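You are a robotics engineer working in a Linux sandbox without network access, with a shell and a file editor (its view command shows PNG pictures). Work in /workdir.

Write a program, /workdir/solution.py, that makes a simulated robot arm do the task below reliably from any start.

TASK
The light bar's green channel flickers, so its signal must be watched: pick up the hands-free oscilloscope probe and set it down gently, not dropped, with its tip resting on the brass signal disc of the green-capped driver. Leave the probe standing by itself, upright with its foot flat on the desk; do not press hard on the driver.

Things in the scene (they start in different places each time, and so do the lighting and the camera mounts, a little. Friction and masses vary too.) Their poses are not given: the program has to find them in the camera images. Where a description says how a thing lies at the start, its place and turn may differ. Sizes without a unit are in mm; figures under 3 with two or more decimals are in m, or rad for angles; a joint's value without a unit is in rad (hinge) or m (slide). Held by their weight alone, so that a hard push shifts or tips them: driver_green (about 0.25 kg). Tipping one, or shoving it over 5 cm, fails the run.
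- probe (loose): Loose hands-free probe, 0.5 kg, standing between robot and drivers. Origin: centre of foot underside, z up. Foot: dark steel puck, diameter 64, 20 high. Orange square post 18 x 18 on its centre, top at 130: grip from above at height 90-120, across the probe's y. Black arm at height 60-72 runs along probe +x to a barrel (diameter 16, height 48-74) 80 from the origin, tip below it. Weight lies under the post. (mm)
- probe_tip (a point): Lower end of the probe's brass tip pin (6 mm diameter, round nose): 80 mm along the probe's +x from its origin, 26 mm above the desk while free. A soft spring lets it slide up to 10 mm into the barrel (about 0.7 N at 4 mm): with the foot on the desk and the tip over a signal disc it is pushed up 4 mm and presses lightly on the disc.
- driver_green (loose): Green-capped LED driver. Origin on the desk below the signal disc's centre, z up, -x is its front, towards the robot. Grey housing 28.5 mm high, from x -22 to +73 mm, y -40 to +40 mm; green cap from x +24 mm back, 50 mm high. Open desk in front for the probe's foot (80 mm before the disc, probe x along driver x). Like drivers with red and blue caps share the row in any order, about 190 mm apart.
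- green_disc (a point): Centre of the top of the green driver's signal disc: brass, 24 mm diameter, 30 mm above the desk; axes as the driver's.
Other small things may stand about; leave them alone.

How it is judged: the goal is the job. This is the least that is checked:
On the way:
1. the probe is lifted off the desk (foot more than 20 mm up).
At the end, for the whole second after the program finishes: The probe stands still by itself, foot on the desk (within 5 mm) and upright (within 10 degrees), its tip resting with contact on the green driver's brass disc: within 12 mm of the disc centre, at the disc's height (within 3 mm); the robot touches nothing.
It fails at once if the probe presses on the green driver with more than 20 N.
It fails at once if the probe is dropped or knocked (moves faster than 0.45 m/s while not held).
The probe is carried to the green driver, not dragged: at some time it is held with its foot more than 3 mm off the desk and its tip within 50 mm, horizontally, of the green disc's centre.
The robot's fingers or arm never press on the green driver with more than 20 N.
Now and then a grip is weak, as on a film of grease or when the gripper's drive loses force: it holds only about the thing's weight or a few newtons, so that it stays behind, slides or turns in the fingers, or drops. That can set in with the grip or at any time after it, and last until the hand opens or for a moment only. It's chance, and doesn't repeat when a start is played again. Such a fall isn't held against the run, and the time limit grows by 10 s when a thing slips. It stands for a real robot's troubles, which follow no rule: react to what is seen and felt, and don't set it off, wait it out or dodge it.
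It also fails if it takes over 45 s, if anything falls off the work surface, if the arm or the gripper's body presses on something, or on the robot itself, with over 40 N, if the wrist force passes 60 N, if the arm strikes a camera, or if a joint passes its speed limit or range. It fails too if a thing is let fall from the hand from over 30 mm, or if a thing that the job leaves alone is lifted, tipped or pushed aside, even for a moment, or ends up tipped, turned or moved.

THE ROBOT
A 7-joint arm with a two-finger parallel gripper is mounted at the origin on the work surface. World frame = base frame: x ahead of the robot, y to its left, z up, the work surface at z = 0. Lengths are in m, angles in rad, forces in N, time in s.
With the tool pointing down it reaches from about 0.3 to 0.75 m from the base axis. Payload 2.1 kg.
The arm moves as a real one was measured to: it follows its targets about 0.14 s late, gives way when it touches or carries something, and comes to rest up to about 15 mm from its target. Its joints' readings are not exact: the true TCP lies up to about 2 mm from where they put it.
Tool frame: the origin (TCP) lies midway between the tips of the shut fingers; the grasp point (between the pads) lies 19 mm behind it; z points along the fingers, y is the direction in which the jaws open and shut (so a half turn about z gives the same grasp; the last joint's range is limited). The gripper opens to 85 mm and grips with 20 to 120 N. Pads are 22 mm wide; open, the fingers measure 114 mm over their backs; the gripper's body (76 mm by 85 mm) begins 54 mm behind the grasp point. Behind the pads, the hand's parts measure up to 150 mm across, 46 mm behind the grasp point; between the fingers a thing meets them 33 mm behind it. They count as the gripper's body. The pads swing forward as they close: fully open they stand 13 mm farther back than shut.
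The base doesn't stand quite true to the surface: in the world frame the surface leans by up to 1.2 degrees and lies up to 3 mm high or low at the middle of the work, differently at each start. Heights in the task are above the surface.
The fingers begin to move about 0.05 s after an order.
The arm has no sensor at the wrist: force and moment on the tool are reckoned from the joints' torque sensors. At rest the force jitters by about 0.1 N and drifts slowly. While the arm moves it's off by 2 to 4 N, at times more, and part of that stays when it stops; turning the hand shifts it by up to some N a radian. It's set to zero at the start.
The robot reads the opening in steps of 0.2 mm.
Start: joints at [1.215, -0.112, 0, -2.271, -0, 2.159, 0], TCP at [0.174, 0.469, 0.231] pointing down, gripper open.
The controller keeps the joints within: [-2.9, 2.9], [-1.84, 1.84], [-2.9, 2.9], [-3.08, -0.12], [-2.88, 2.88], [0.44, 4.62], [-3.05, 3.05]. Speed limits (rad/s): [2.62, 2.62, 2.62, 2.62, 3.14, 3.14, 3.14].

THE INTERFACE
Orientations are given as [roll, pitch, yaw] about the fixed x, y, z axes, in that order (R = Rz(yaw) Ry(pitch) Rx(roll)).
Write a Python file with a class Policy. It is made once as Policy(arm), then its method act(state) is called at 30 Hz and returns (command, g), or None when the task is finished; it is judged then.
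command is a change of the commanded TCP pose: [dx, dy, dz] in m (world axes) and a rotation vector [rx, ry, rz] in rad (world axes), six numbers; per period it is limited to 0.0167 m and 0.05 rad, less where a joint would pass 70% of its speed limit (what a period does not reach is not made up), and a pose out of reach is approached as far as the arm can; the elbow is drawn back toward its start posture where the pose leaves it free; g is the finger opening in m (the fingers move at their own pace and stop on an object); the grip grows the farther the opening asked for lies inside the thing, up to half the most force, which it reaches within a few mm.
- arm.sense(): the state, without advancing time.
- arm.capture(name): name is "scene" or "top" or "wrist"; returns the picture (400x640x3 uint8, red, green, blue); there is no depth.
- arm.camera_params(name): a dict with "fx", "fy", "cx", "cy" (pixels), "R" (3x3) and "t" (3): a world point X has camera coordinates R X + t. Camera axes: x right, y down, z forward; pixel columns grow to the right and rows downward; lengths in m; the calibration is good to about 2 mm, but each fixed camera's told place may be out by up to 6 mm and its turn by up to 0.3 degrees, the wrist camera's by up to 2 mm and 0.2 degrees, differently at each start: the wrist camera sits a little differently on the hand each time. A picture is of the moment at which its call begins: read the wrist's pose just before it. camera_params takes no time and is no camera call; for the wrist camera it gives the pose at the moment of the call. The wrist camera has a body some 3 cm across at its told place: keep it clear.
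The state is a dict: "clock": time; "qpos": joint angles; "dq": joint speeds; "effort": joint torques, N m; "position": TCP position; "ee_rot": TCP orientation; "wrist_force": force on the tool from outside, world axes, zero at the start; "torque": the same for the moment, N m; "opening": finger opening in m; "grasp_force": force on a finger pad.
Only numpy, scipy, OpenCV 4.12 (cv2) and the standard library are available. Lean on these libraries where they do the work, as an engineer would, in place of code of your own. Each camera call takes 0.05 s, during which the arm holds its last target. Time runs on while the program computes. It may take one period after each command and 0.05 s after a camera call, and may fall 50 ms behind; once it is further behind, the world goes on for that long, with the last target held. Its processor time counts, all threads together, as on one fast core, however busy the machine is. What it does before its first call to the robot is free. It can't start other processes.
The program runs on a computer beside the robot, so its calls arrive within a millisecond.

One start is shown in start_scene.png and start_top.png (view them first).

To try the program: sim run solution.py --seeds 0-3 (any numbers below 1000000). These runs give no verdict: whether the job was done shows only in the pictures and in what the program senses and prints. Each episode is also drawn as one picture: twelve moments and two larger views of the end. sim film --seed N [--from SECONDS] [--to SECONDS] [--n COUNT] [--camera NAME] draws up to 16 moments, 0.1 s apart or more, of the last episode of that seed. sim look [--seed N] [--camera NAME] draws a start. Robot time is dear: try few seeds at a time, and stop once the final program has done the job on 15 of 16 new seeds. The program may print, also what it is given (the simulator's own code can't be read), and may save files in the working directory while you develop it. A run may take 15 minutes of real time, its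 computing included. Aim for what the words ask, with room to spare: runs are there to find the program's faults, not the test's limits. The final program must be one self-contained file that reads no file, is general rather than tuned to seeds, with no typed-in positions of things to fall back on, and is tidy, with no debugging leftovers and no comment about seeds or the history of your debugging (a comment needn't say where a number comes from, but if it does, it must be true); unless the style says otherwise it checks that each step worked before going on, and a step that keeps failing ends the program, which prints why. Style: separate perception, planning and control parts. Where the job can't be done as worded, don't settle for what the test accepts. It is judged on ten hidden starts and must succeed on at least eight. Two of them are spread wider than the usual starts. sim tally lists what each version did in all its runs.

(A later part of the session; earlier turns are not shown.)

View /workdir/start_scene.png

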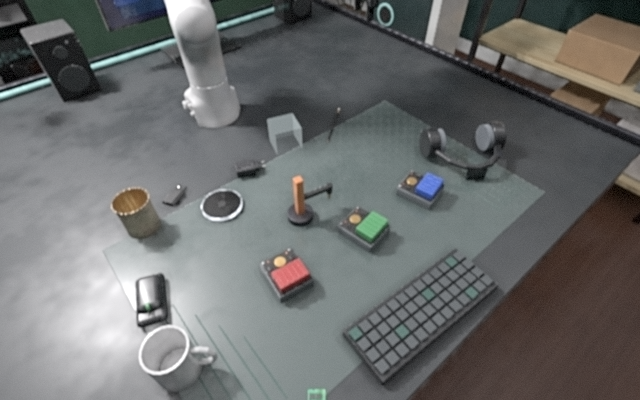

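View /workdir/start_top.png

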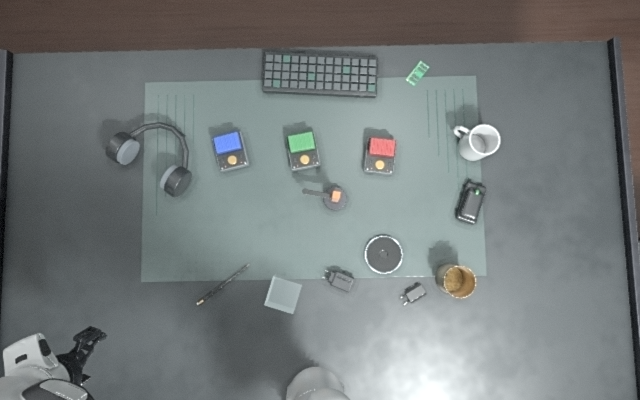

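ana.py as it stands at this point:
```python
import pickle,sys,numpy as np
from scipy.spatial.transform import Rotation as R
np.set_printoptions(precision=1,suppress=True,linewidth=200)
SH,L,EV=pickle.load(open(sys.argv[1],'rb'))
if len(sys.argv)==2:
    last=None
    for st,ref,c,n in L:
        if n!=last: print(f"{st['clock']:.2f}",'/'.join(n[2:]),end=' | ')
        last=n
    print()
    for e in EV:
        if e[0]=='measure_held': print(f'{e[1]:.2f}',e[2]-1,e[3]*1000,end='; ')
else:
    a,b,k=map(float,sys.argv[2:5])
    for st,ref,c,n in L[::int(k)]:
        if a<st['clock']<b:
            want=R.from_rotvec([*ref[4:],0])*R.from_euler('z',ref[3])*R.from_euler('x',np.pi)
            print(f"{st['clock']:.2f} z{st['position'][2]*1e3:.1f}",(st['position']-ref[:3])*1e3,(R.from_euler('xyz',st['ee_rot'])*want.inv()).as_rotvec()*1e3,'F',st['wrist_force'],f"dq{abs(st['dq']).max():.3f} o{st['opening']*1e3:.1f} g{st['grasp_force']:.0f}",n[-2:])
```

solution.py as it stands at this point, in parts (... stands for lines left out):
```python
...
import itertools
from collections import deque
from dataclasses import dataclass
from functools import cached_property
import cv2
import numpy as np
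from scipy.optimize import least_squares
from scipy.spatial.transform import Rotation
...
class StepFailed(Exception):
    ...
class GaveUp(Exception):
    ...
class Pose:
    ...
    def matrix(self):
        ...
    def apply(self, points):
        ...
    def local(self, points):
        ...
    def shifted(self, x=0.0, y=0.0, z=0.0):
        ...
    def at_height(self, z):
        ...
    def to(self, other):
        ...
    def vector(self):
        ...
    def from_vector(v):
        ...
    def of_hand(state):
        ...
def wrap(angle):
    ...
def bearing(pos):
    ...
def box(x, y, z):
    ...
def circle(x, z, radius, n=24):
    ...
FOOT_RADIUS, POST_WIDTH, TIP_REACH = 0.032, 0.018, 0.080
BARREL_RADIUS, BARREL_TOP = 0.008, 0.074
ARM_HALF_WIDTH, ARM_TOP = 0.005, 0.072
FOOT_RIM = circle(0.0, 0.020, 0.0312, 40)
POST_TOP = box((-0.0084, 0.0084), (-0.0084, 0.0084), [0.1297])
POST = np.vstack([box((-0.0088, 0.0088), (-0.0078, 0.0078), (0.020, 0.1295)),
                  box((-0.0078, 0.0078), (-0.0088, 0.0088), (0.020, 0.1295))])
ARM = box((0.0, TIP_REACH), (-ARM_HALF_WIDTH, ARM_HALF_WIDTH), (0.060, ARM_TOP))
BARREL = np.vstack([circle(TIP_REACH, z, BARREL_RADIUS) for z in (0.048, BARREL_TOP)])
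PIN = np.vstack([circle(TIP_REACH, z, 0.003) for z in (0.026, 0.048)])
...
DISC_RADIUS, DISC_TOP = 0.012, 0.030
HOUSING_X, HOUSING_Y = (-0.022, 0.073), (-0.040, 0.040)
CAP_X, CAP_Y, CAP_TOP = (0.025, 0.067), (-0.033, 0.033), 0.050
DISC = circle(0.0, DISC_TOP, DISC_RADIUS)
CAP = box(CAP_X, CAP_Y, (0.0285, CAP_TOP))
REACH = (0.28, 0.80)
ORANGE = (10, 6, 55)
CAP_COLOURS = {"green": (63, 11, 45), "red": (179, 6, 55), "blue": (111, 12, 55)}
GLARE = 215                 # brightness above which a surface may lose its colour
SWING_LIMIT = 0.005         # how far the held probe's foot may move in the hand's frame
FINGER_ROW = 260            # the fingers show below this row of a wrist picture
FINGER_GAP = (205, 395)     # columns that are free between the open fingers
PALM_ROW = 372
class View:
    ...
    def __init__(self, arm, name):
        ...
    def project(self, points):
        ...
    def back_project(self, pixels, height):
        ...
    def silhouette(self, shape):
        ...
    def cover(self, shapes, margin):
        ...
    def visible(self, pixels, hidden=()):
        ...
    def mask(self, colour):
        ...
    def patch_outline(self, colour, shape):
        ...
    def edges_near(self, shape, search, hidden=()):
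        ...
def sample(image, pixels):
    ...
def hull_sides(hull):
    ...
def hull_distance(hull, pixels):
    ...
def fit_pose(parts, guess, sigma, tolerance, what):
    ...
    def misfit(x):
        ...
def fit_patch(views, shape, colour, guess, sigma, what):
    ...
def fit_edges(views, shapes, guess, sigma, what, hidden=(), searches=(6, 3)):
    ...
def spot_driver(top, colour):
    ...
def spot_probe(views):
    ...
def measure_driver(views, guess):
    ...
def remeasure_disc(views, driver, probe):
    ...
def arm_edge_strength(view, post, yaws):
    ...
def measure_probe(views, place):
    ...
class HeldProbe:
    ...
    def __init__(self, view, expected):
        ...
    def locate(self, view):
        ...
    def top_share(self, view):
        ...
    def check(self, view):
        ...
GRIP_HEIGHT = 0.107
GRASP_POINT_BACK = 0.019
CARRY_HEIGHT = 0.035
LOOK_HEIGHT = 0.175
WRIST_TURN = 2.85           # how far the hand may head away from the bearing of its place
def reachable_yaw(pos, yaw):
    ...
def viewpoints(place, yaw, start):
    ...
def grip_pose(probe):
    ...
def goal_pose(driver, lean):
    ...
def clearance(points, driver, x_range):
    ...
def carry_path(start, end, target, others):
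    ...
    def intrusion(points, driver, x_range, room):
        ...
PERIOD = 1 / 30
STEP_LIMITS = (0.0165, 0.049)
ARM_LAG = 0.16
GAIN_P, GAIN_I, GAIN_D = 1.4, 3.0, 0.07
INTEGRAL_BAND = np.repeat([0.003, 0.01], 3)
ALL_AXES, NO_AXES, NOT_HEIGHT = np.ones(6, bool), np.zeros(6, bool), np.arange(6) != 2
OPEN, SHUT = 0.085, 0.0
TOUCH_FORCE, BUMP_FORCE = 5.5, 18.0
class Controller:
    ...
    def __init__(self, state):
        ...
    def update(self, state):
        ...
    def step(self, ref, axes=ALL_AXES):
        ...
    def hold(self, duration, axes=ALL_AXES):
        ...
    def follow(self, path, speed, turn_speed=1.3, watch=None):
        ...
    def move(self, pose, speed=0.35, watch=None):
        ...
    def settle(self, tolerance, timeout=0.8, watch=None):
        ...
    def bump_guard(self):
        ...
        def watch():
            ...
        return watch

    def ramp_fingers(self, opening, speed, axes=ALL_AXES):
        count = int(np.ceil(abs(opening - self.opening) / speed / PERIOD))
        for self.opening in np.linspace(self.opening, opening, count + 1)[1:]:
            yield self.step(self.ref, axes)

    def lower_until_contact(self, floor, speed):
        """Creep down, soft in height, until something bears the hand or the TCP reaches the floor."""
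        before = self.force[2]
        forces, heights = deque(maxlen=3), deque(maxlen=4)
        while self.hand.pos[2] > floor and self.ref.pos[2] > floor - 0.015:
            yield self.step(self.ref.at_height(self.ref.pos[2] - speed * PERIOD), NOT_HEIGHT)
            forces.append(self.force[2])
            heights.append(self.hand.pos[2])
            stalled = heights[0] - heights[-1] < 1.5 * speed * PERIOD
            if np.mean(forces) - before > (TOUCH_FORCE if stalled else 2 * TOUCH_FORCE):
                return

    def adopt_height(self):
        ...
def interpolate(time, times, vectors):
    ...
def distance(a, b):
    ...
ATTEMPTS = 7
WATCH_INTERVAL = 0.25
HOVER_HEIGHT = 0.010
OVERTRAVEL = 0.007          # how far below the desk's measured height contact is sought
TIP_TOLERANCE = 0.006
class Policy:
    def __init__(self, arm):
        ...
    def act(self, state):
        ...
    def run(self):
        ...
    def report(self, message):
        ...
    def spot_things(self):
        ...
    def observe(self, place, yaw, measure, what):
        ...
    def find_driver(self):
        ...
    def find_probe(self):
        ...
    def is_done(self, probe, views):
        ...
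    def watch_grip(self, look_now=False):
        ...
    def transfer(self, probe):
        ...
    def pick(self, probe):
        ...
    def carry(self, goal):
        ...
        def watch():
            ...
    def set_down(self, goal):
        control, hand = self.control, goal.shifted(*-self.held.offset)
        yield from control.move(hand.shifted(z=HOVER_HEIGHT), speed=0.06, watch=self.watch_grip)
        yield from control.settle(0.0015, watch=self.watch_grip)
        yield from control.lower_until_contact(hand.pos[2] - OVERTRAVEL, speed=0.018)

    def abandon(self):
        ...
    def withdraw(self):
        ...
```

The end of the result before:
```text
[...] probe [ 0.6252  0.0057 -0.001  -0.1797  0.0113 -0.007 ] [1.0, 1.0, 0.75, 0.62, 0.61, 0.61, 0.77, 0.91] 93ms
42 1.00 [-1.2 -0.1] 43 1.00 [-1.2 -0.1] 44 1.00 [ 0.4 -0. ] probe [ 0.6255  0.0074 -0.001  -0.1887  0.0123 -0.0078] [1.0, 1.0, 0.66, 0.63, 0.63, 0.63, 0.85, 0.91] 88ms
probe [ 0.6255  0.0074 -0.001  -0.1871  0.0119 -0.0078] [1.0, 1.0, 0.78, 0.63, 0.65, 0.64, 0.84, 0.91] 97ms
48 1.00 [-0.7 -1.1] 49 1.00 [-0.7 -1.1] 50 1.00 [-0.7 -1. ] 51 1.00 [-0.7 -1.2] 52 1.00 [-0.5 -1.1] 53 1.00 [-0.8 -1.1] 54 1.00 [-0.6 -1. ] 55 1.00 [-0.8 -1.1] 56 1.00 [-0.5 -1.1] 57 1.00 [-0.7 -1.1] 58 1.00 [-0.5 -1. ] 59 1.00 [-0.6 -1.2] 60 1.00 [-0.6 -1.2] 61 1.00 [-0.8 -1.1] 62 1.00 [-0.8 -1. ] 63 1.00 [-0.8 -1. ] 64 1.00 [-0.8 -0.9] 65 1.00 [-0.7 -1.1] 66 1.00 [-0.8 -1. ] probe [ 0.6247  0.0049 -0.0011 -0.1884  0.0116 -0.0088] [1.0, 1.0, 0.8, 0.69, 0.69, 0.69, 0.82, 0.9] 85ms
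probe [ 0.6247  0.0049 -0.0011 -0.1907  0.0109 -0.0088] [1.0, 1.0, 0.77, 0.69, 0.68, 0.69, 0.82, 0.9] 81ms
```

```bash
cd /workdir; cat solution.py wrap.txt > dev.py; sim run dev.py --seeds 3-6
```

```text
seed 3: ran (17.84 s, 0.09 s of it while the program computed)
  peaks (forces smoothed over 0.04 s; joint_speed as a share of its limit): {'wrist_N': 7.41, 'joint_speed': 0.61}
  printed:
    0.00 spot_probe 51ms [0.486 0.168 0.   ]
    4.08 measure_driver 50ms [0.6978 0.1608 0.0023 0.063  0.     0.    ]
    6.08 measure_probe 76ms [ 0.4857  0.1692 -0.003  -0.447   0.0001 -0.0231]
    16.40 measure_probe 112ms [ 0.6189  0.1567 -0.      0.0693  0.0029 -0.0214]
    16.40 remeasure_disc 16ms [0.6972 0.1615 0.0023 0.063  0.     0.    ]
    16.4 s: done: the probe stands flat, its tip 1.1 mm from the disc's centre
    held [-0.0018 -0.0001 -0.0872  0.001 ] range [ -1.8639  -0.4927 -87.2476   1.    ] [ -1.7115  -0.1359 -87.242    1.    ] {'last': np.float64(1.0), 'the signal disc': 1.0, "the probe's post": 0.91, 'a firmly held probe': 0.71}
    data/r2248125.pkl
seed 4: ran (22.83 s)
  peaks (forces smoothed over 0.04 s; joint_speed as a share of its limit): {'wrist_N': 6.82, 'joint_speed': 0.42}
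  printed:
    0.00 spot_probe 59ms [0.39 0.24 0.  ]
    4.35 measure_driver 44ms [ 0.5903 -0.0097  0.0004 -0.1918  0.      0.    ]
    6.72 measure_probe 136ms [0.389  0.2402 0.0003 1.5114 0.0028 0.0078]
    21.48 measure_probe 80ms [ 0.513   0.0066  0.0009 -0.1887 -0.0053  0.0028]
    21.48 remeasure_disc 12ms [ 0.5897 -0.0088  0.0004 -0.1918  0.      0.    ]
    21.5 s: done: the probe stands flat, its tip 2.1 mm from the disc's centre
    held [-0.0009  0.0002 -0.0874  0.001 ] range [ -1.1397  -0.8707 -87.4441   1.    ] [ -0.7204   0.1867 -87.44     1.    ] {'last': np.float64(0.9814814814814815), 'the signal disc': 0.98, "the probe's post": 0.78, 'a firmly held probe': 0.77}
    data/r2248277.pkl
seed 5: ran (20.73 s)
  peaks (forces smoothed over 0.04 s; joint_speed as a share of its limit): {'wrist_N': 6.41, 'joint_speed': 0.25}
  printed:
    0.00 spot_probe 52ms [0.51  0.138 0.   ]
    4.75 measure_driver 53ms [ 0.5458 -0.2133 -0.0054 -0.1027  0.      0.    ]
    7.35 measure_probe 115ms [ 0.5038  0.142   0.0002 -0.061   0.0161 -0.0029]
    19.38 measure_probe 84ms [ 0.4682 -0.2048 -0.0058 -0.1092  0.0168 -0.0031]
    19.38 remeasure_disc 8ms [ 0.5454 -0.2121 -0.0054 -0.1027  0.      0.    ]
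    19.4 s: done: the probe stands flat, its tip 2.9 mm from the disc's centre
    held [-0.0006  0.0005 -0.0871  0.001 ] range [ -1.1115   0.2414 -87.0643   1.    ] [ -0.5836   0.4976 -87.0595   1.    ] {'last': np.float64(1.0), 'the signal disc': 1.0, "the probe's post": 0.9, 'a firmly held probe': 0.81}
    data/r2248219.pkl
seed 6: ran (24.37 s, 0.15 s of it while the program computed)
  peaks (forces smoothed over 0.04 s; joint_speed as a share of its limit): {'wrist_N': 6.5, 'joint_speed': 0.36}
  printed:
    0.00 spot_probe 55ms [0.408 0.21  0.   ]
    4.92 measure_driver 60ms [ 0.5438 -0.2679  0.0009 -0.0474  0.      0.    ]
    8.22 measure_probe 100ms [ 0.4077  0.2058  0.0052 -0.8234 -0.0019  0.0071]
    22.87 measure_probe 140ms [ 0.4645 -0.2627  0.0018 -0.0482  0.008   0.0088]
    22.87 remeasure_disc 16ms [ 0.5439 -0.2668  0.0009 -0.0474  0.      0.    ]
    22.9 s: done: the probe stands flat, its tip 0.7 mm from the disc's centre
    held [ 0.0006 -0.0003 -0.0872  0.001 ] range [ -0.1785  -0.4222 -87.2447   1.    ] [  0.6162   0.5206 -87.2416   1.    ] {'last': np.float64(1.0), 'the signal disc': 1.0, "the probe's post": 0.89, 'a firmly held probe': 0.69}
    data/r2248298.pkl
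seed 3 drawn, picture: /workdir/pics/film_8_3.png
seed 4 drawn, picture: /workdir/pics/film_8_4.png
seed 5 drawn, picture: /workdir/pics/film_8_5.png
seed 6 drawn, picture: /workdir/pics/film_8_6.png
4 run
```

View /workdir/pics/film_8_6.png

```bash
cd /workdir; python3 ana.py data/r2248298.pkl | head -1; python3 ana.py data/r2248298.pkl 8.2 23 5; python3 - <<'E'
import pickle,numpy as np
for f in('2248125','2248277','2248219','2248298'):
    SH,L,EV=pickle.load(open(f'data/r{f}.pkl','rb'))
    z0=[l[0]['position'][2] for l in L if 'carry' in l[3]][0]
    c=[l for l in L if l[3][-2:]==['carry','follow']]
    print(f,'carry dz err',np.round([1e3*min(l[0]['position'][2]-l[1][2] for l in c),1e3*max(l[0]['position'][2]-l[1][2] for l in c)],1),'lift',1e3*(c[0][0]['position'][2]-z0))
    c=[l for l in L if 'lower_until_contact' in l[3]]; print('  lower',[(round(l[0]['position'][2]*1e3,1),round(l[0]['wrist_force'][2],1)) for l in c[::3]].__repr__().replace('np.float64',''))
E
```

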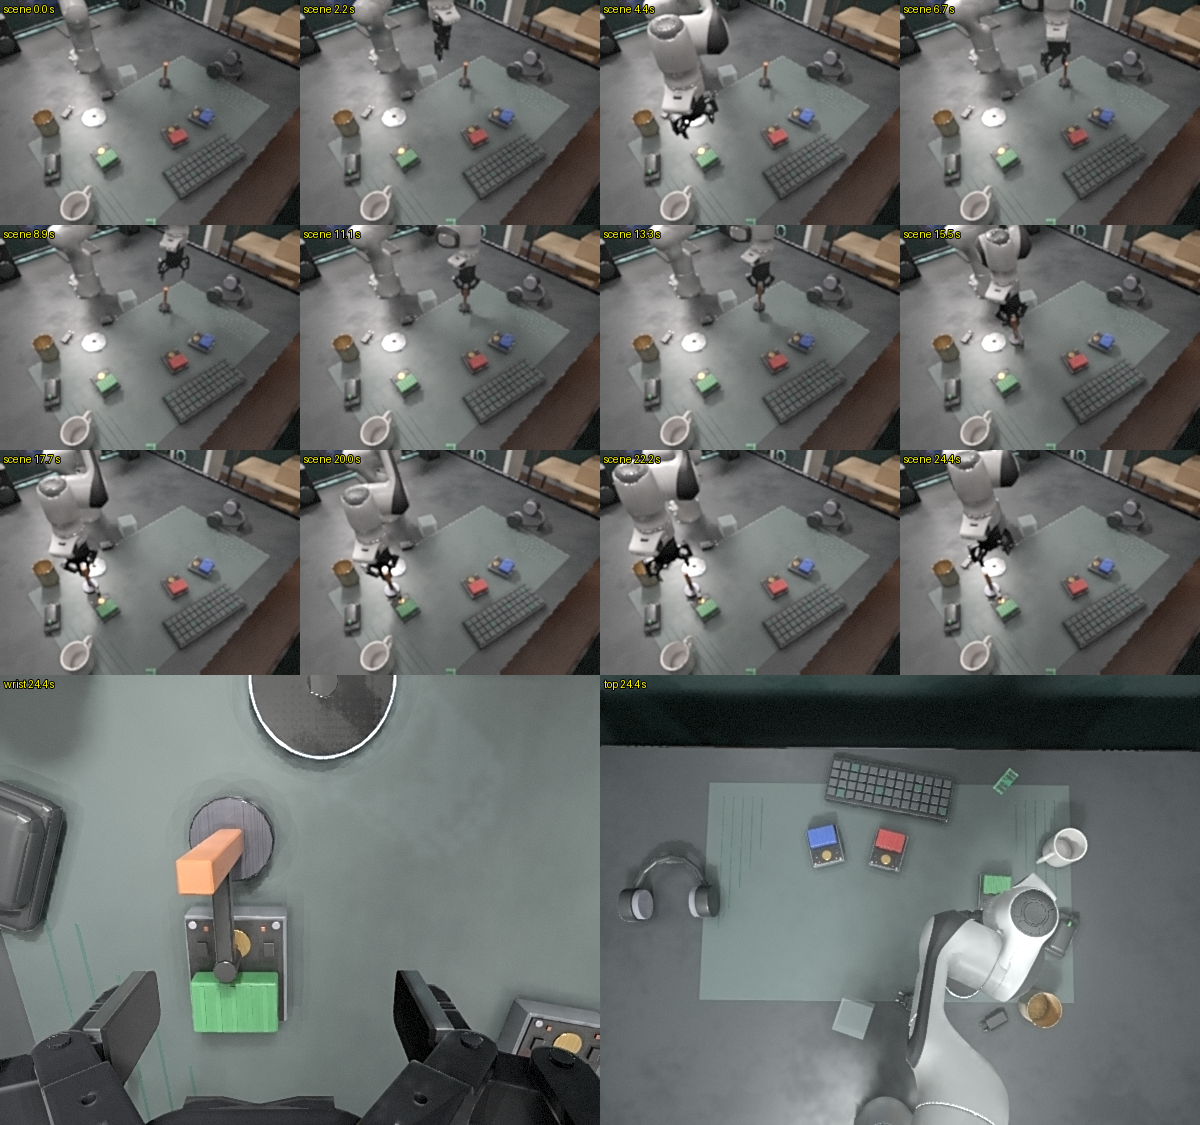

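```text
0.00 observe/move/follow | 3.87 observe/settle | 4.00 observe/move/follow | 4.55 observe/settle | 4.92 observe/move/follow | 7.13 observe/settle | 7.30 observe/move/follow | 7.85 observe/settle | 8.22 pick/move/follow | 9.27 pick/settle | 9.43 pick/move/follow | 10.10 pick/settle | 10.60 pick/ramp_fingers | 11.10 pick/hold | 11.23 carry/move/follow | 11.98 carry/settle | 12.20 carry/follow | 17.20 carry/settle | 17.23 set_down/move/follow | 18.02 set_down/settle | 19.02 set_down/lower_until_contact | 20.08 withdraw/ramp_fingers | 20.38 withdraw/hold | 20.65 withdraw/move/follow | 21.18 observe/move/follow | 21.68 observe/settle | 21.98 observe/move/follow | 22.53 observe/settle | 22.87  | 
8.30 z173.1 [ 0.6  2.6 -1.7] [7.2 1.6 5. ] F [ 1.  -3.5 -0.7] dq0.060 o84.9 g0 ['move', 'follow']
8.47 z173.1 [ 4.1  7.8 -0.3] [ 6.7  1.4 90.3] F [ 0.5 -3.  -0.1] dq0.290 o84.9 g0 ['move', 'follow']
8.63 z172.4 [10.3 12.2  1.5] [  4.9   3.1 169.3] F [ 2.1 -2.  -0.3] dq0.882 o84.9 g0 ['move', 'follow']
8.80 z169.6 [ 9.1 12.5  1.7] [ -2.2   9.5 202.2] F [ 0.3 -4.8 -0.9] dq1.119 o84.9 g0 ['move', 'follow']
8.97 z168.4 [ 7.8 10.4  3.2] [ -6.5   6.4 187.5] F [ 2.1 -3.8  0.8] dq1.135 o84.9 g0 ['move', 'follow']
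9.13 z165.1 [4.6 6.4 1.6] [-10.    4.5 126.9] F [-0.1 -6.2 -0.5] dq0.887 o84.9 g0 ['move', 'follow']
9.30 z163.5 [1.1 0.3 0.4] [-12.1   2.3  31.2] F [ 1.2 -7.4 -0. ] dq0.395 o84.9 g0 ['pick', 'settle']
9.47 z163.4 [ 0.  -2.2  2.2] [-11.5   0.4  -2.3] F [ 0.7 -8.  -0.4] dq0.015 o84.9 g0 ['move', 'follow']
9.63 z162.5 [ 0.4 -2.  19.1] [-8.6 -2.8 -3.7] F [ 1.5 -7.2  0.6] dq0.120 o65.9 g0 ['move', 'follow']
9.80 z150.0 [-1.5 -2.2 32.2] [-3.2 -9.2 -2.5] F [-0.6 -5.5  1.4] dq0.422 o50.1 g0 ['move', 'follow']
9.97 z120.9 [-2.5 -1.1 23.5] [ 2.  -1.3 -4.2] F [ 0.5 -4.6 -0.5] dq0.451 o50.1 g0 ['move', 'follow']
10.13 z96.9 [-1.5  0.3  3.8] [ 4.6  6.4 -5.8] F [ 0.  -6.4  0.5] dq0.253 o50.1 g0 ['pick', 'settle']
10.30 z91.0 [-1.1  0.7 -2.2] [ 3.9  6.7 -5. ] F [ 0.5 -6.3  0.7] dq0.041 o50.1 g0 ['pick', 'settle']
10.47 z91.3 [-0.8  0.7 -1.8] [ 3.2  5.2 -3.8] F [-0.3 -6.4  0.5] dq0.039 o50.1 g0 ['pick', 'settle']
10.63 z91.4 [-0.5  0.5 -1.7] [ 2.5  4.3 -3. ] F [-0.6 -6.4  1. ] dq0.038 o50.1 g0 ['pick', 'ramp_fingers']
10.80 z91.9 [-0.3  0.5 -1.3] [ 2.1  3.  -2.3] F [-1.2 -6.1  0.9] dq0.032 o29.9 g0 ['pick', 'ramp_fingers']
10.97 z92.2 [-0.1  0.5 -1. ] [ 2.   2.3 -2.1] F [-1.4 -6.4  0.6] dq0.031 o19.5 g0 ['pick', 'ramp_fingers']
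11.13 z92.4 [ 0.1  0.7 -0.8] [ 2.2  1.2 -1.9] F [-1.5 -6.6  0.8] dq0.031 o17.4 g59 ['pick', 'hold']
11.35 z92.4 [ 0.1  0.7 -3.4] [ 2.1  1.1 -1.9] F [-1.4 -6.6  1.1] dq0.021 o17.4 g59 ['move', 'follow']
11.52 z92.6 [  0.    0.6 -15.2] [ 2.   1.1 -1.9] F [-0.7 -6.3 -4. ] dq0.024 o17.4 g59 ['move', 'follow']
11.73 z101.5 [ -1.1  -0.4 -20.1] [-2.3  5.7 -1.9] F [-0.5 -5.  -5.9] dq0.318 o17.4 g59 ['move', 'follow']
11.95 z121.5 [ 0.6 -0.  -6.7] [-0.  -6.5 -1.2] F [ 0.1 -5.8 -5. ] dq0.260 o17.4 g59 ['move', 'follow']
12.17 z126.3 [-0.6 -0.9 -1.9] [-2.2 -3.5 -1.5] F [-1.1 -6.5 -5. ] dq0.018 o17.4 g59 ['carry', 'settle']
12.38 z126.2 [-1.3  1.1 -1.9] [-2.8 -1.9 -5.3] F [-1.2 -6.9 -4.4] dq0.016 o17.4 g59 ['carry', 'follow']
12.60 z126.2 [-1.   5.7 -1.9] [ -2.5  -1.8 -19.5] F [ 0.5 -6.9 -4.1] dq0.082 o17.4 g59 ['carry', 'follow']
12.77 z126.2 [ 0.  10.3 -1.8] [ -2.4   0.  -23.4] F [ 0.9 -7.  -5.6] dq0.123 o17.4 g59 ['carry', 'follow']
12.98 z126.9 [ 0.6 14.7 -1. ] [ -1.5   1.2 -22.1] F [ 0.  -4.  -4.9] dq0.285 o17.4 g59 ['carry', 'follow']
13.20 z127.3 [-1.7 16.9 -0.4] [ -0.1   3.3 -28. ] F [ 0.2 -4.2 -5. ] dq0.403 o17.4 g59 ['carry', 'follow']
13.42 z127.3 [-1.5 15.2 -0.2] [  1.7   6.  -35.3] F [ 0.2 -6.5 -5.8] dq0.254 o17.4 g59 ['carry', 'follow']
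13.58 z127.2 [-2.8 21.1 -0.1] [  1.5   7.5 -33.7] F [-0.1 -6.4 -4.4] dq0.353 o17.4 g59 ['carry', 'follow']
13.80 z127.6 [-3.  22.4  0.5] [  1.6   5.6 -32. ] F [-1.1 -3.7 -3.6] dq0.610 o17.4 g59 ['carry', 'follow']
14.02 z127.0 [-2.6 19.9  0.2] [  0.8   4.4 -42.6] F [ 1.2 -5.3 -4.7] dq0.530 o17.4 g59 ['carry', 'follow']
14.18 z126.9 [-2.8 23.8  0.3] [  2.8   3.6 -45.4] F [ 1.  -5.9 -5.5] dq0.366 o17.4 g59 ['carry', 'follow']
14.40 z126.7 [-3.4 25.4  0.4] [  4.3   2.5 -33. ] F [ 0.1 -3.3 -4.2] dq0.612 o17.4 g59 ['carry', 'follow']
14.62 z126.6 [-4.9 23.6  0.6] [  3.4   0.5 -38.6] F [-0.4 -3.1 -3. ] dq0.750 o17.4 g59 ['carry', 'follow']
14.83 z128.4 [-6.  19.8  2.7] [  7.5  -6.3 -44.3] F [ 0.4 -6.1 -3.6] dq0.399 o17.4 g59 ['carry', 'follow']
15.00 z129.2 [-6.1 26.   3.7] [  7.1  -9.6 -36.1] F [ 1.7 -6.1 -5.7] dq0.456 o17.4 g59 ['carry', 'follow']
15.22 z126.2 [-5.  24.3  0.9] [  0.5  -5.4 -28.2] F [ 1.4 -1.8 -4.1] dq0.700 o17.4 g59 ['carry', 'follow']
15.43 z126.5 [-3.5 18.   1.5] [ -7.2  -8.5 -35.4] F [ 1.7 -3.3 -4.6] dq0.590 o17.4 g59 ['carry', 'follow']
15.60 z126.3 [-3.6 21.1  1.6] [ -3.   -7.3 -35.4] F [ 1.1 -5.2 -5. ] dq0.337 o17.4 g59 ['carry', 'follow']
15.82 z125.0 [-3.1 20.7  0.5] [  0.5  -3.5 -22. ] F [ 1.7 -2.4 -5.1] dq0.591 o17.4 g59 ['carry', 'follow']
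16.03 z124.8 [-2.9 15.9  0.5] [ -4.4  -1.6 -25.3] F [ 0.3 -3.3 -4.5] dq0.682 o17.4 g59 ['carry', 'follow']
16.25 z124.7 [-1.8 10.3  0.6] [ -5.5  -2.1 -26.5] F [ 1.1 -4.9 -4.6] dq0.244 o17.4 g59 ['carry', 'follow']
16.42 z124.2 [-2.  12.4  0.2] [ -0.4  -1.2 -17.6] F [ 1.9 -4.  -5.3] dq0.207 o17.4 g59 ['carry', 'follow']
16.63 z123.8 [-1.6  9.8 -0.1] [ -0.9   1.2 -11. ] F [ 2.8 -2.9 -5.6] dq0.377 o17.4 g59 ['carry', 'follow']
16.85 z123.7 [-0.9  4.4 -0.1] [ -2.9   1.1 -11.4] F [ 0.4 -4.9 -4.5] dq0.224 o17.4 g59 ['carry', 'follow']
17.02 z123.7 [ 0.   2.6 -0.1] [-1.8  0.1 -6.1] F [ 2.  -4.7 -5.4] dq0.137 o17.4 g59 ['carry', 'follow']
17.23 z123.4 [ 0.4 -0.5 -0.1] [-0.4  1.1  2. ] F [ 0.9 -2.8 -5.1] dq0.095 o17.4 g59 ['move', 'follow']
17.45 z123.2 [ 1.  -0.9  5.4] [ 1.1 -0.2  2. ] F [ 1.1 -2.5 -4.6] dq0.082 o17.4 g59 ['move', 'follow']
17.67 z118.3 [-0.3  0.5 10. ] [5.3 6.6 2.5] F [ 0.3 -2.3 -5.3] dq0.085 o17.4 g59 ['move', 'follow']
17.88 z105.7 [ 0.3 -0.7  5.3] [2.4 9.8 2.7] F [ 1.7 -3.2 -4.9] dq0.103 o17.4 g59 ['move', 'follow']
18.05 z99.3 [ 1.6 -1.2  0.6] [0.4 4.3 2.1] F [ 0.7 -4.  -5.8] dq0.072 o17.4 g59 ['set_down', 'settle']
18.27 z98.0 [ 1.2 -1.  -0.7] [2.6 4.1 1.1] F [ 0.5 -3.4 -4.3] dq0.053 o17.4 g59 ['set_down', 'settle']
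18.48 z97.7 [ 1.7 -0.5 -1. ] [4.3 2.6 1.4] F [ 0.7 -3.6 -4.3] dq0.041 o17.4 g59 ['set_down', 'settle']
18.65 z97.5 [ 1.8 -0.5 -1.2] [5.2 1.3 1. ] F [ 0.4 -3.6 -4.3] dq0.049 o17.4 g59 ['set_down', 'settle']
18.87 z97.2 [ 1.9 -0.1 -1.5] [6.5 0.1 0.9] F [ 0.6 -3.9 -4.8] dq0.041 o17.4 g59 ['set_down', 'settle']
19.08 z97.0 [2.  0.1 0. ] [ 7.6 -1.1  0.6] F [ 0.9 -3.6 -4.4] dq0.030 o17.4 g59 ['set_down', 'lower_until_contact']
19.25 z95.9 [1.6 0.3 2. ] [ 7. -2.  2.] F [ 2.1 -3.1 -4.4] dq0.041 o17.4 g59 ['set_down', 'lower_until_contact']
19.42 z94.4 [0.6 0.6 3.5] [ 6.2 -2.3  3.8] F [ 2.5 -3.4 -3.5] dq0.044 o17.4 g59 ['set_down', 'lower_until_contact']
19.58 z93.6 [0.2 0.7 5.6] [ 4.9 -3.2  4.4] F [ 2.  -3.9 -3.6] dq0.042 o17.4 g59 ['set_down', 'lower_until_contact']
19.75 z93.0 [0.1 0.8 8.1] [ 3.7 -3.6  3.7] F [ 2.3 -4.1 -2.8] dq0.043 o17.4 g59 ['set_down', 'lower_until_contact']
19.92 z91.7 [-0.2  0.8  9.8] [ 3.  -3.2  2.9] F [ 2.2 -3.3 -2.4] dq0.041 o17.4 g59 ['set_down', 'lower_until_contact']
20.08 z90.2 [ 0.1  0.6 10.7] [ 2.  -3.7  2.4] F [ 0.8 -1.9  2.2] dq0.038 o17.4 g59 ['withdraw', 'ramp_fingers']
20.25 z90.2 [ 0.1  0.6 10.6] [ 2.1 -3.6  2.3] F [ 1.  -2.   3.1] dq0.035 o17.7 g26 ['withdraw', 'ramp_fingers']
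20.42 z90.4 [ 0.6 -0.2 10.9] [-0.3 -5.8  1.9] F [ 0.9 -2.6  1.1] dq0.034 o22.9 g0 ['withdraw', 'hold']
20.58 z90.4 [ 0.8 -0.4 10.9] [-0.7 -6.3  1.8] F [ 0.8 -3.3  1.4] dq0.033 o44.0 g0 ['withdraw', 'hold']
20.75 z90.7 [  1.1  -0.5 -12.9] [-1.2 -6.9  2. ] F [ 0.6 -3.5  0.5] dq0.025 o68.5 g0 ['move', 'follow']
20.92 z100.0 [  2.3  -0.7 -40.6] [-0.4 -4.5  2.3] F [ 1.3 -3.6 -3.3] dq0.407 o84.9 g0 ['move', 'follow']
21.08 z139.0 [  4.5  -1.7 -32.3] [ 0.2 -5.5  2.2] F [ 1.6 -4.  -0.5] dq0.654 o84.9 g0 ['move', 'follow']
21.25 z178.0 [-1.8  4.2  3. ] [ -2.6 -12.4   1.5] F [ 1.8 -3.   3.3] dq0.275 o84.9 g0 ['move', 'follow']
21.42 z182.2 [-15.5  20.3   7.2] [-3.3 -7.8 -1.2] F [ 0.1 -3.2  1.7] dq0.169 o84.9 g0 ['move', 'follow']
21.58 z179.8 [-15.9  19.1   4.8] [-9.  -3.8 -6.8] F [ 2.1 -2.3  1.2] dq0.594 o84.9 g0 ['move', 'follow']
21.75 z177.3 [-3.6 -0.5  2.3] [-12.9   1.6  -5.7] F [ 1.4 -5.5  1.6] dq0.326 o84.9 g0 ['observe', 'settle']
21.92 z174.1 [ 0.8 -3.5 -0.9] [-11.    5.5  -2.4] F [ 1.2 -2.7 -0.3] dq0.046 o84.9 g0 ['observe', 'settle']
22.13 z174.3 [  0.5 -16.4  -0.7] [-9.1  4.9 -1.7] F [ 0.6 -2.9 -0. ] dq0.022 o84.9 g0 ['move', 'follow']
22.30 z174.4 [  2.  -43.2  -0.6] [-2.7  3.9  7.5] F [ 0.7 -4.3 -0.2] dq0.224 o84.9 g0 ['move', 'follow']
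22.47 z174.5 [  3.5 -29.5  -0.5] [8.1 7.  5.5] F [ 2.4 -2.6 -1.3] dq0.436 o84.9 g0 ['move', 'follow']
22.63 z177.3 [2.  3.  2.3] [8.4 2.5 6.7] F [ 1.7 -0.1 -1.5] dq0.216 o84.9 g0 ['observe', 'settle']
22.80 z177.6 [-0.8  2.1  2.6] [ 6.8 -0.4  0.2] F [ 1.2 -2.6  0.4] dq0.027 o84.9 g0 ['observe', 'settle']
2248125 carry dz err [-2.5  3.3] lift 33.382646480020334
  lower [((97.1), (-8.1)), ((97.2), (-7.7)), ((96.9), (-7.1)), ((95.9), (-7.9)), ((94.7), (-8.1)), ((93.2), (-7.6)), ((91.5), (-7.2)), ((89.9), (-7.1)), ((88.4), (-7.5)), ((87.3), (-5.4)), ((87.3), (-5.1)), ((87.3), (-3.8)), ((87.2), (-2.3))]
2248277 carry dz err [-2.   2.9] lift 33.66199865770299
  lower [((97.3), (-4.5)), ((97.1), (-4.5)), ((96.6), (-4.6)), ((95.7), (-4.9)), ((95.0), (-4.2)), ((94.4), (-4.2)), ((93.9), (-4.4)), ((93.2), (-4.3)), ((91.8), (-4.6)), ((90.2), (-4.6)), ((88.5), (-4.3)), ((87.5), (-2.1)), ((87.5), (-1.5)), ((87.5), (-0.6)), ((87.5), (0.6))]
2248219 carry dz err [-2.2  3.8] lift 33.77464981782038
  lower [((91.4), (-5.4)), ((91.6), (-4.5)), ((91.4), (-4.7)), ((90.6), (-4.5)), ((89.2), (-4.2)), ((87.4), (-4.2)), ((85.4), (-4.7)), ((83.5), (-4.4)), ((82.0), (-4.7)), ((81.3), (-1.8)), ((81.3), (-0.1))]
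2248298 carry dz err [-2.   3.8] lift 33.92781513792296
  lower [((97.1), (-4.6)), ((96.9), (-4.3)), ((96.2), (-4.3)), ((95.3), (-4.0)), ((94.4), (-3.5)), ((93.8), (-3.8)), ((93.5), (-3.7)), ((93.1), (-3.2)), ((92.6), (-2.5)), ((91.7), (-2.4)), ((90.4), (-1.7))]
```

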